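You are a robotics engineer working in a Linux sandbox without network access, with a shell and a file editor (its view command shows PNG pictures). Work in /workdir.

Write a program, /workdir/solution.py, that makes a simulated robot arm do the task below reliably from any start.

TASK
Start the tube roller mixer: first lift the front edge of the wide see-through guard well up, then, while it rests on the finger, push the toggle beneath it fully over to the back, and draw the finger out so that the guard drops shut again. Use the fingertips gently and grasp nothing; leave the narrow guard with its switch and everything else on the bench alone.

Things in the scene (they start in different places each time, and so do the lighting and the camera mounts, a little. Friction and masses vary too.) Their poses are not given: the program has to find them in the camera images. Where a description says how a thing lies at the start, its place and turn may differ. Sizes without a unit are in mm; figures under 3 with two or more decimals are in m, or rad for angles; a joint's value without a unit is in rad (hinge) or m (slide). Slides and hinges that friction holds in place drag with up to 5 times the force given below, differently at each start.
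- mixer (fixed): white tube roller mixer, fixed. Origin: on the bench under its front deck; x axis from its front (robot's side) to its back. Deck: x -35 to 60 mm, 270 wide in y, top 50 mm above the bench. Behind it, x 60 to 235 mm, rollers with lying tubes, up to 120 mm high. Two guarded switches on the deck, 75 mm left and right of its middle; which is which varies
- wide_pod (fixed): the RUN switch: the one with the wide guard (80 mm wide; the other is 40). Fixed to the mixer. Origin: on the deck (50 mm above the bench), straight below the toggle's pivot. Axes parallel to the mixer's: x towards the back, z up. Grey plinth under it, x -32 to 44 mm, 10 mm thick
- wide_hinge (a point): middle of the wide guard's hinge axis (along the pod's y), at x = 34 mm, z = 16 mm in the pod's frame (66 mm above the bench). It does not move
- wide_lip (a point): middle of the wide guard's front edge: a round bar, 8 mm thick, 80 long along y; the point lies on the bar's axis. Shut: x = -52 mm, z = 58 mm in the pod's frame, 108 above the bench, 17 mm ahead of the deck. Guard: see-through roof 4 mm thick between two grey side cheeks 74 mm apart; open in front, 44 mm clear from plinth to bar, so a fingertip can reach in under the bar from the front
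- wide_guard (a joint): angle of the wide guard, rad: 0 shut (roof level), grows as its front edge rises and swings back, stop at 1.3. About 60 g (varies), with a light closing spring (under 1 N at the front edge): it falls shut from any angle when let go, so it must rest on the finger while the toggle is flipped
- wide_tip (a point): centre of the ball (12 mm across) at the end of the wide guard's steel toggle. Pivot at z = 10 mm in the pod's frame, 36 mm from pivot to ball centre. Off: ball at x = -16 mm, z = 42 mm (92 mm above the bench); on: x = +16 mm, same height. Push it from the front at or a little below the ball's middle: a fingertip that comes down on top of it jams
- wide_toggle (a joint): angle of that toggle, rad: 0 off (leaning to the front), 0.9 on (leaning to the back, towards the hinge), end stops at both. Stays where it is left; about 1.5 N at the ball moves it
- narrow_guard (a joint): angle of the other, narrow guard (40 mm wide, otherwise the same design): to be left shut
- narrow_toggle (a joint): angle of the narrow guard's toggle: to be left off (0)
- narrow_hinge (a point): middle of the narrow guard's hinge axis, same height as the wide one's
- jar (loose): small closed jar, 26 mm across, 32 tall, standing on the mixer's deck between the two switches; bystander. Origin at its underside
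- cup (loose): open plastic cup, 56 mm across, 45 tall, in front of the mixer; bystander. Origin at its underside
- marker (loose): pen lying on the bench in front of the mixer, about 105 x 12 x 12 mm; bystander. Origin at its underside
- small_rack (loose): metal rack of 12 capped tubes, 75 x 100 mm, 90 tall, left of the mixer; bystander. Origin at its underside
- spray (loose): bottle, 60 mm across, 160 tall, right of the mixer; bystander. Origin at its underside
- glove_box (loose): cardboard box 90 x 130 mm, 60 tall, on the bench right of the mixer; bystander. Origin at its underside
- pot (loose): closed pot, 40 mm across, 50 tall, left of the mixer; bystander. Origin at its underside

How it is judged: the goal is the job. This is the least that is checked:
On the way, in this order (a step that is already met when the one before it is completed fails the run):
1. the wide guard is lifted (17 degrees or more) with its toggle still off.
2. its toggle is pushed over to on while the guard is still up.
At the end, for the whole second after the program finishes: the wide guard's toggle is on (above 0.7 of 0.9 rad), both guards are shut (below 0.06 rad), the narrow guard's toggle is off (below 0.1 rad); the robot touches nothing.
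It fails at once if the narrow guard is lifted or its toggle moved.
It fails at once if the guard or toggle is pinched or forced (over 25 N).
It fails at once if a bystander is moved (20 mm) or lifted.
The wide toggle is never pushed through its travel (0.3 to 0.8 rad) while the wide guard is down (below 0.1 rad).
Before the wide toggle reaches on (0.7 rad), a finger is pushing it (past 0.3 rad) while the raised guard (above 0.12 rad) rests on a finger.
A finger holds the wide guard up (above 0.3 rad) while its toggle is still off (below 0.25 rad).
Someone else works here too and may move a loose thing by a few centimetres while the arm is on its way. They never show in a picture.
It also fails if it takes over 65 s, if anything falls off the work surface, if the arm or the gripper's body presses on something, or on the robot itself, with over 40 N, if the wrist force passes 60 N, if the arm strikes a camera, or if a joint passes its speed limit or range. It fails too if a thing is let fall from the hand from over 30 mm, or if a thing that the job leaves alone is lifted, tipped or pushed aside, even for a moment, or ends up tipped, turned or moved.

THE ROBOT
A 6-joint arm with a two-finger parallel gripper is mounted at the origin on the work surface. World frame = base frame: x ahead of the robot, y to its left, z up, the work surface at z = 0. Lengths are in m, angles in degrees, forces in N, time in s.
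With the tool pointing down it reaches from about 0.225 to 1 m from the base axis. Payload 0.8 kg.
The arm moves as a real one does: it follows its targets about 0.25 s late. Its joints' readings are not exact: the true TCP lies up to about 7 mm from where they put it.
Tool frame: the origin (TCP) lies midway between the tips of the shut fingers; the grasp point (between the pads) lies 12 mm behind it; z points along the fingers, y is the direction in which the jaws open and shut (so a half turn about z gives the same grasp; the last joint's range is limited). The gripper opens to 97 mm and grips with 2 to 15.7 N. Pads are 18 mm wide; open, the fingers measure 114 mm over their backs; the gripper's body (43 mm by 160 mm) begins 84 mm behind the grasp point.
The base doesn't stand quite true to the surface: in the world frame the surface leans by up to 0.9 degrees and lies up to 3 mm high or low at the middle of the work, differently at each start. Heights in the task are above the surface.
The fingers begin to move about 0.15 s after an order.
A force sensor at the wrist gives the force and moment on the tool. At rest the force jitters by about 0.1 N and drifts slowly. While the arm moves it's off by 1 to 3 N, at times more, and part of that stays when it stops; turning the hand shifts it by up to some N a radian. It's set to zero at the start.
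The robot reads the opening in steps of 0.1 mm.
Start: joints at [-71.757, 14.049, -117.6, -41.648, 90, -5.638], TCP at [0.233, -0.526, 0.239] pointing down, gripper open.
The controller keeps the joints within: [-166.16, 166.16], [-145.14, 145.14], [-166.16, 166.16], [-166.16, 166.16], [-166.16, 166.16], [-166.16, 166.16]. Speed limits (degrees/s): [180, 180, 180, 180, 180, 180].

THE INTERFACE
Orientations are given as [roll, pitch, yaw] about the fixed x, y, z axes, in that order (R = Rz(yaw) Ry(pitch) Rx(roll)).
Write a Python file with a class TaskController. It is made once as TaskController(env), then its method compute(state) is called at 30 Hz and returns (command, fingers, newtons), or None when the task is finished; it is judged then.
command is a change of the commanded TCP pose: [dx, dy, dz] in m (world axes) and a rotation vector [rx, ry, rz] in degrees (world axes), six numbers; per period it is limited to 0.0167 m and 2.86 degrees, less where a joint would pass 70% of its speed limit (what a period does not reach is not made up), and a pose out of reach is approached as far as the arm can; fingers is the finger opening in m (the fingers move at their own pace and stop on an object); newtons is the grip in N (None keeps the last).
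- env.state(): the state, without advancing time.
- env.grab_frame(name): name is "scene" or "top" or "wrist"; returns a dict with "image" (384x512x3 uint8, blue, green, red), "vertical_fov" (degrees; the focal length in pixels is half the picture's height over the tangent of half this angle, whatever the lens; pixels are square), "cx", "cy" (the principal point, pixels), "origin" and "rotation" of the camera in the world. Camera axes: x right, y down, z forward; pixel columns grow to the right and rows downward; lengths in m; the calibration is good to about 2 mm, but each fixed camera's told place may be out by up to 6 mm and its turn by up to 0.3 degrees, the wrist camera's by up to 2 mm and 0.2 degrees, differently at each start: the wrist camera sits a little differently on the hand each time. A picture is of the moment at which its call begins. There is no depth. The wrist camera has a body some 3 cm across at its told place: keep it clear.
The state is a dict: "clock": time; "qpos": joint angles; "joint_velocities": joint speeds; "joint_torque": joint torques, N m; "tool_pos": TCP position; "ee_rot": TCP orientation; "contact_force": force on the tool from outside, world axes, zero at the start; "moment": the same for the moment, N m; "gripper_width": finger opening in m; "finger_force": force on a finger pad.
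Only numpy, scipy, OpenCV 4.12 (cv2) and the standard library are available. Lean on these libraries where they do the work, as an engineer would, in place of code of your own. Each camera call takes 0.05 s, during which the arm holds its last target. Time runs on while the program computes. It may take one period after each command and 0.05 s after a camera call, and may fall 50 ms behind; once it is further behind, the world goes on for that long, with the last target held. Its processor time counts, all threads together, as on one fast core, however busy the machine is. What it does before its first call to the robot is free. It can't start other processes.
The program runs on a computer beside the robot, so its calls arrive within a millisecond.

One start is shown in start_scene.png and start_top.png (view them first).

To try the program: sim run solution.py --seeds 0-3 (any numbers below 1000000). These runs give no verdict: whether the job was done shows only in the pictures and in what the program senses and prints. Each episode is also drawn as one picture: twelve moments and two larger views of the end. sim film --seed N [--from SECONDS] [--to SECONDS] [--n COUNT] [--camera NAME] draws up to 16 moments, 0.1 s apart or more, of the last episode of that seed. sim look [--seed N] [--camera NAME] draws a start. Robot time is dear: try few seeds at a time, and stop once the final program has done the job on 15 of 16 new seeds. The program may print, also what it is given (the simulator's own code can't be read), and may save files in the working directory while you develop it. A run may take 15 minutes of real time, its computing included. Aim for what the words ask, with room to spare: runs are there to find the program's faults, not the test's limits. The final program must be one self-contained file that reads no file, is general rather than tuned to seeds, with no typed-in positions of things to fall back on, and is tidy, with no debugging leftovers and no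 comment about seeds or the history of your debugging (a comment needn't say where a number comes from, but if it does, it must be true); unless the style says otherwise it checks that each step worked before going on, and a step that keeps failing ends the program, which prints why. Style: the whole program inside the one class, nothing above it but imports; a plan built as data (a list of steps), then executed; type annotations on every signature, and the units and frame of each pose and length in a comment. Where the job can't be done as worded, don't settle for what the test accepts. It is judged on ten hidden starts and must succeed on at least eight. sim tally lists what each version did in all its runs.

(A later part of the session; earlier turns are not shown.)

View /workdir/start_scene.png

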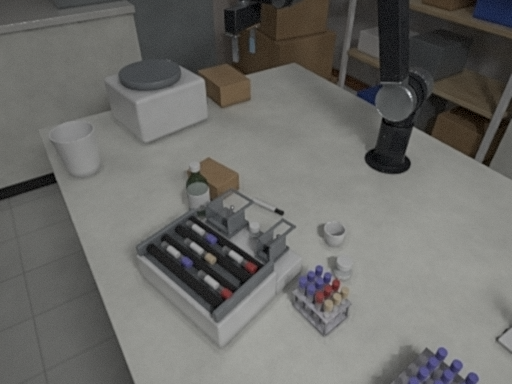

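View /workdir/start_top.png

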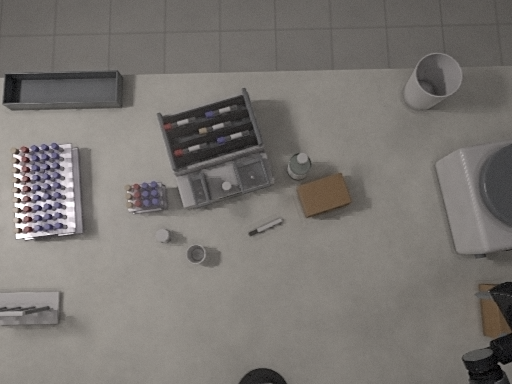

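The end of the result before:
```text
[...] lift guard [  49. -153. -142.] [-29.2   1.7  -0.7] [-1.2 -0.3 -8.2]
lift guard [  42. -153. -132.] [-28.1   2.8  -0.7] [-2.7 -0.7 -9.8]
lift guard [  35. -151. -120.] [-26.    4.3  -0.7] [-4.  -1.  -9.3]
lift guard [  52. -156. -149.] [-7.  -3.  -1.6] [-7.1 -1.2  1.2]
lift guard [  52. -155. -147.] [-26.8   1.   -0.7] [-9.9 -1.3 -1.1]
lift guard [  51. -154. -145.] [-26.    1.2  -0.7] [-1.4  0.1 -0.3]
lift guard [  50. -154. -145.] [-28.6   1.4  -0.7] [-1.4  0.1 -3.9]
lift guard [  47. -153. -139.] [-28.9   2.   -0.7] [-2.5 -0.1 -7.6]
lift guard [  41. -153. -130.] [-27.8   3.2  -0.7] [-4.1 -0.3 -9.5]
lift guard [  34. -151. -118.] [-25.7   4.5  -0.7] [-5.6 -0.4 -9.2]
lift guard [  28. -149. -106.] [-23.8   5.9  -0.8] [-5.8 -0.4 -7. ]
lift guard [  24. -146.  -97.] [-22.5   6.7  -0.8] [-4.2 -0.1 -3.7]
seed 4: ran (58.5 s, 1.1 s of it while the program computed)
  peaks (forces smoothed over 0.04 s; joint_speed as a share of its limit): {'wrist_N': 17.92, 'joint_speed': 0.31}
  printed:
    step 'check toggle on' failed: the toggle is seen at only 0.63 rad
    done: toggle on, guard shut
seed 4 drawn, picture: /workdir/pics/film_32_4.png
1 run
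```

```bash
cd /workdir; md5sum solution.py; sim run solution.py --seeds 5000-5007
```

```text
e8ed72d4de4a87ca49cdcfe97254ca3c  solution.py
seed 5000: ran (31.5 s, 1.05 s of it while the program computed)
  peaks (forces smoothed over 0.04 s; joint_speed as a share of its limit): {'wrist_N': 13.06, 'joint_speed': 0.28}
  printed:
    done: toggle on, guard shut
seed 5001: ran (32.69 s, 1.18 s of it while the program computed)
  peaks (forces smoothed over 0.04 s; joint_speed as a share of its limit): {'wrist_N': 10.35, 'joint_speed': 0.4}
  printed:
    done: toggle on, guard shut
seed 5002: ran (31.47 s, 0.99 s of it while the program computed)
  peaks (forces smoothed over 0.04 s; joint_speed as a share of its limit): {'wrist_N': 10.55, 'joint_speed': 0.29}
  printed:
    done: toggle on, guard shut
seed 5003: ran (33.01 s, 1.02 s of it while the program computed)
  peaks (forces smoothed over 0.04 s; joint_speed as a share of its limit): {'wrist_N': 12.38, 'joint_speed': 0.36}
  printed:
    done: toggle on, guard shut
seed 5004: ran (30.96 s, 1.31 s of it while the program computed)
  peaks (forces smoothed over 0.04 s; joint_speed as a share of its limit): {'wrist_N': 10.35, 'joint_speed': 0.31}
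  printed:
    done: toggle on, guard shut
seed 5005: ran (32.15 s, 1.1 s of it while the program computed)
  peaks (forces smoothed over 0.04 s; joint_speed as a share of its limit): {'wrist_N': 14.53, 'joint_speed': 0.36}
  printed:
    done: toggle on, guard shut
seed 5006: ran (32.34 s, 1.36 s of it while the program computed)
  peaks (forces smoothed over 0.04 s; joint_speed as a share of its limit): {'wrist_N': 8.91, 'joint_speed': 0.35}
  printed:
    done: toggle on, guard shut
seed 5007: ran (31.57 s, 0.95 s of it while the program computed)
  peaks (forces smoothed over 0.04 s; joint_speed as a share of its limit): {'wrist_N': 12.32, 'joint_speed': 0.3}
  printed:
    done: toggle on, guard shut
seed 5000 drawn, picture: /workdir/pics/film_40_5000.png
seed 5001 drawn, picture: /workdir/pics/film_40_5001.png
seed 5002 drawn, picture: /workdir/pics/film_40_5002.png
seed 5003 drawn, picture: /workdir/pics/film_40_5003.png
seed 5004 drawn, picture: /workdir/pics/film_40_5004.png
seed 5005 drawn, picture: /workdir/pics/film_40_5005.png
seed 5006 drawn, picture: /workdir/pics/film_40_5006.png
seed 5007 drawn, picture: /workdir/pics/film_40_5007.png
8 run
```

```bash
cd /workdir; sim run solution.py --seeds 5008-5015 | grep -v drawn; python - <<'E'
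import cv2,glob,numpy as np
t=[];u=[]
for s in range(5000,5016):
    im=cv2.imread(glob.glob(f'pics/film_*_{s}.png')[0])
    t.append(cv2.resize(im[675:960,0:600],None,fx=.8,fy=.8))
cv2.imwrite('m.png',np.vstack([np.hstack(t[i:i+4]) for i in range(0,16,4)]))
E
sim film --seed 5005 --from 11 --to 29 --n 16 --camera wrist; sim tally; md5sum solution.py
```

View /workdir/m.png

```text
seed 5008: ran (30.71 s, 0.99 s of it while the program computed)
  peaks (forces smoothed over 0.04 s; joint_speed as a share of its limit): {'wrist_N': 13.9, 'joint_speed': 0.31}
  printed:
    done: toggle on, guard shut
seed 5009: ran (31.33 s, 1.02 s of it while the program computed)
  peaks (forces smoothed over 0.04 s; joint_speed as a share of its limit): {'wrist_N': 11.33, 'joint_speed': 0.33}
  printed:
    done: toggle on, guard shut
seed 5010: ran (33.01 s, 1.09 s of it while the program computed)
  peaks (forces smoothed over 0.04 s; joint_speed as a share of its limit): {'wrist_N': 11.06, 'joint_speed': 0.33}
  printed:
    done: toggle on, guard shut
seed 5011: ran (31.74 s, 1.06 s of it while the program computed)
  peaks (forces smoothed over 0.04 s; joint_speed as a share of its limit): {'wrist_N': 10.55, 'joint_speed': 0.42}
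  printed:
    done: toggle on, guard shut
seed 5012: ran (31.97 s, 0.72 s of it while the program computed)
  peaks (forces smoothed over 0.04 s; joint_speed as a share of its limit): {'wrist_N': 8.45, 'joint_speed': 0.26}
  printed:
    done: toggle on, guard shut
seed 5013: ran (32.89 s, 1.44 s of it while the program computed)
  peaks (forces smoothed over 0.04 s; joint_speed as a share of its limit): {'wrist_N': 12.99, 'joint_speed': 0.32}
  printed:
    done: toggle on, guard shut
seed 5014: ran (31.93 s, 1.42 s of it while the program computed)
  peaks (forces smoothed over 0.04 s; joint_speed as a share of its limit): {'wrist_N': 11.99, 'joint_speed': 0.34}
  printed:
    done: toggle on, guard shut
seed 5015: ran (31.67 s, 1.12 s of it while the program computed)
  peaks (forces smoothed over 0.04 s; joint_speed as a share of its limit): {'wrist_N': 7.1, 'joint_speed': 0.26}
  printed:
    done: toggle on, guard shut
8 run
picture: /workdir/pics/part_2_5005.png
version 1, probe0.py: 8 runs, on seeds 0-7; peak wrist force 0 N, highest fall 0 mm, largest shift of a thing to be left alone 0 mm
version 2, probe1.py: 3 runs, on seeds 0-2; peak wrist force 1 N, highest fall 0 mm, largest shift of a thing to be left alone 0 mm
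version 3, probe2.py: 1 runs, on seeds 1; peak wrist force 1 N, highest fall 0 mm, largest shift of a thing to be left alone 0 mm
version 4, dev.py: 2 runs, on seeds 0-1; peak wrist force 15 N, highest fall 0 mm, largest shift of a thing to be left alone 0 mm
version 5, dev.py: 3 runs, on seeds 0-2; peak wrist force 16 N, highest fall 0 mm, largest shift of a thing to be left alone 0 mm
version 6, dev.py: 5 runs, on seeds 3-7; peak wrist force 14 N, highest fall 0 mm, largest shift of a thing to be left alone 0 mm
version 7, exp.py: 1 runs, on seeds 7; peak wrist force 12 N, highest fall 0 mm, largest shift of a thing to be left alone 0 mm
version 8, dev.py: 4 runs, on seeds 111,113,115-116; peak wrist force 11 N, highest fall 0 mm, largest shift of a thing to be left alone 0 mm
version 9, dev.py: 3 runs, on seeds 132,157,172; peak wrist force 12 N, highest fall 0 mm, largest shift of a thing to be left alone 0 mm
version 10, exp.py: 1 runs, on seeds 4; peak wrist force 10 N, highest fall 0 mm, largest shift of a thing to be left alone 0 mm
version 11, exp.py: 1 runs, on seeds 4; peak wrist force 18 N, highest fall 0 mm, largest shift of a thing to be left alone 0 mm
version 12, solution.py as it stands: 16 runs, on seeds 5000-5015; peak wrist force 14 N, highest fall 0 mm, largest shift of a thing to be left alone 0 mm
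e8ed72d4de4a87ca49cdcfe97254ca3c  solution.py
```

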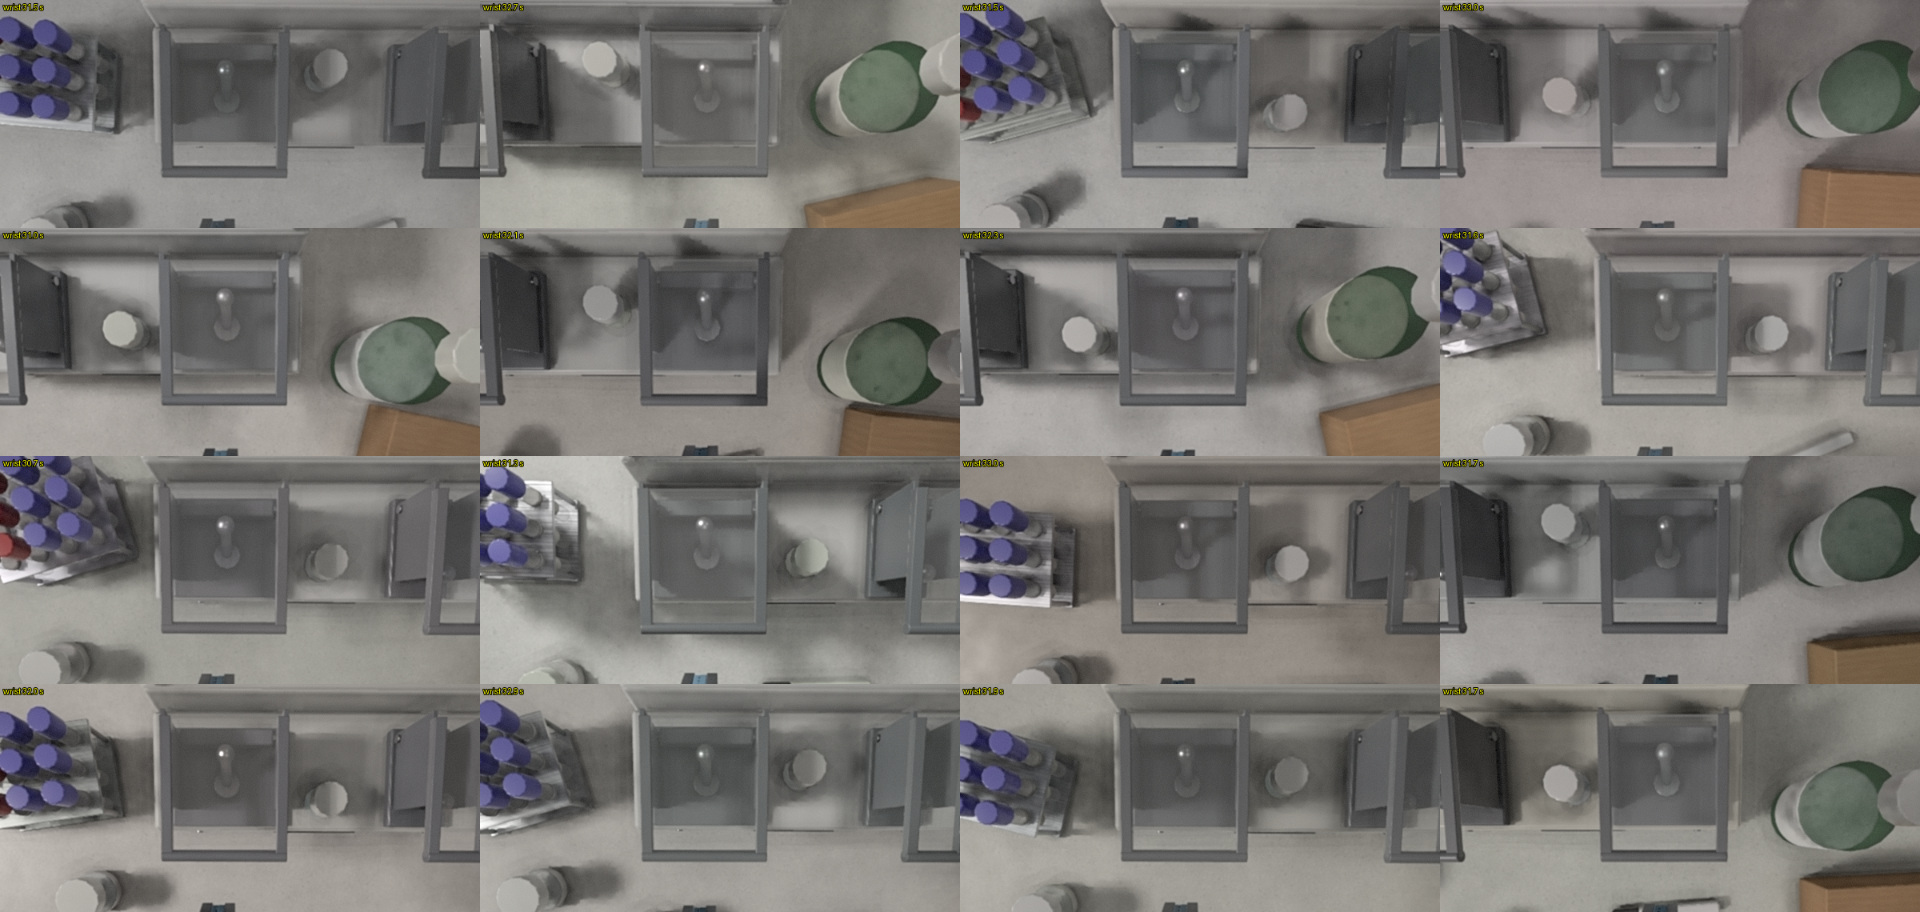

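View /workdir/pics/part_2_5005.png

```bash
cd /workdir; mkdir -p dev_files; mv probe*.py lib.py fit*.py dist*.py v.py ov.py tr.py shim.py dev.py exp.py m.png m2.png fail.png data looks dev_files/; rm -rf __pycache__; ls; md5sum solution.py
```

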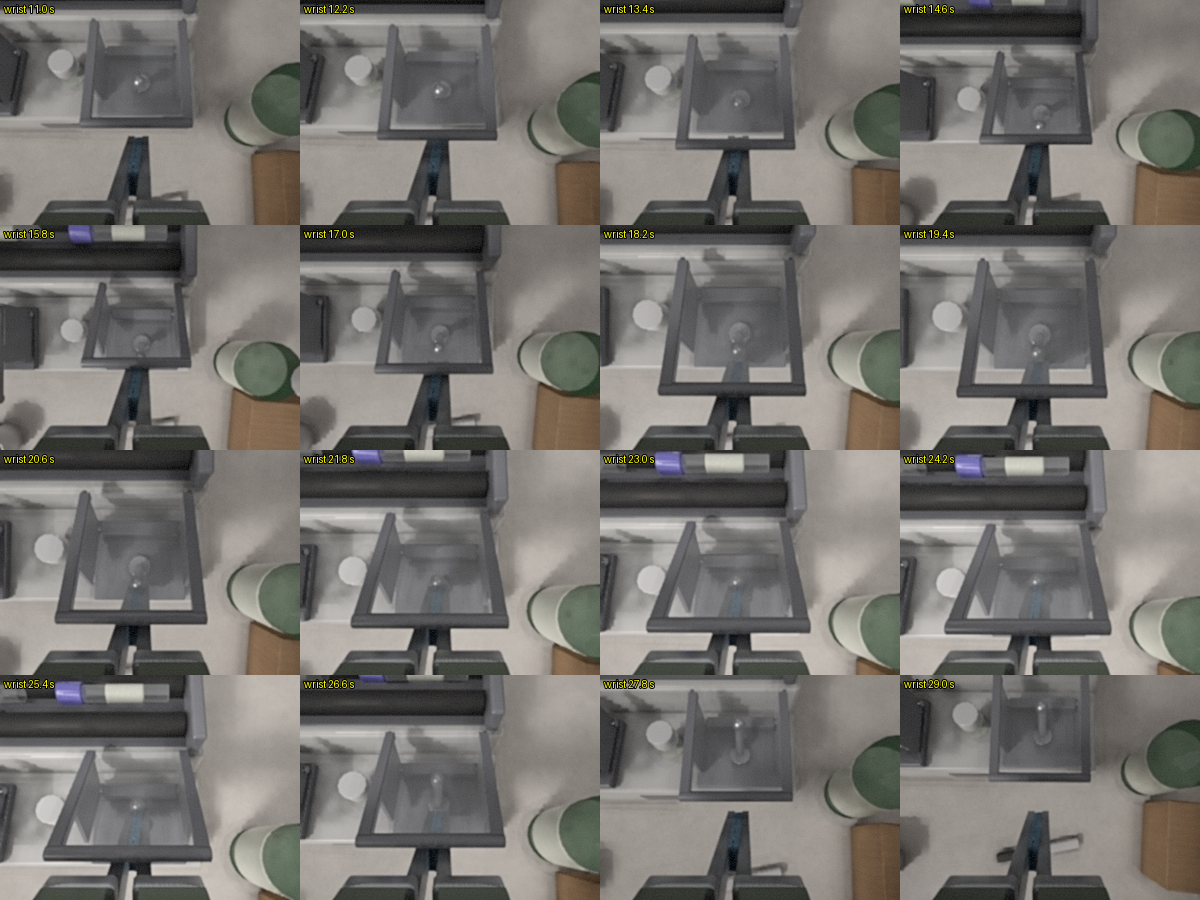

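```text
dev_files
pics
solution.py
start_scene.png
start_top.png
e8ed72d4de4a87ca49cdcfe97254ca3c  solution.py
```

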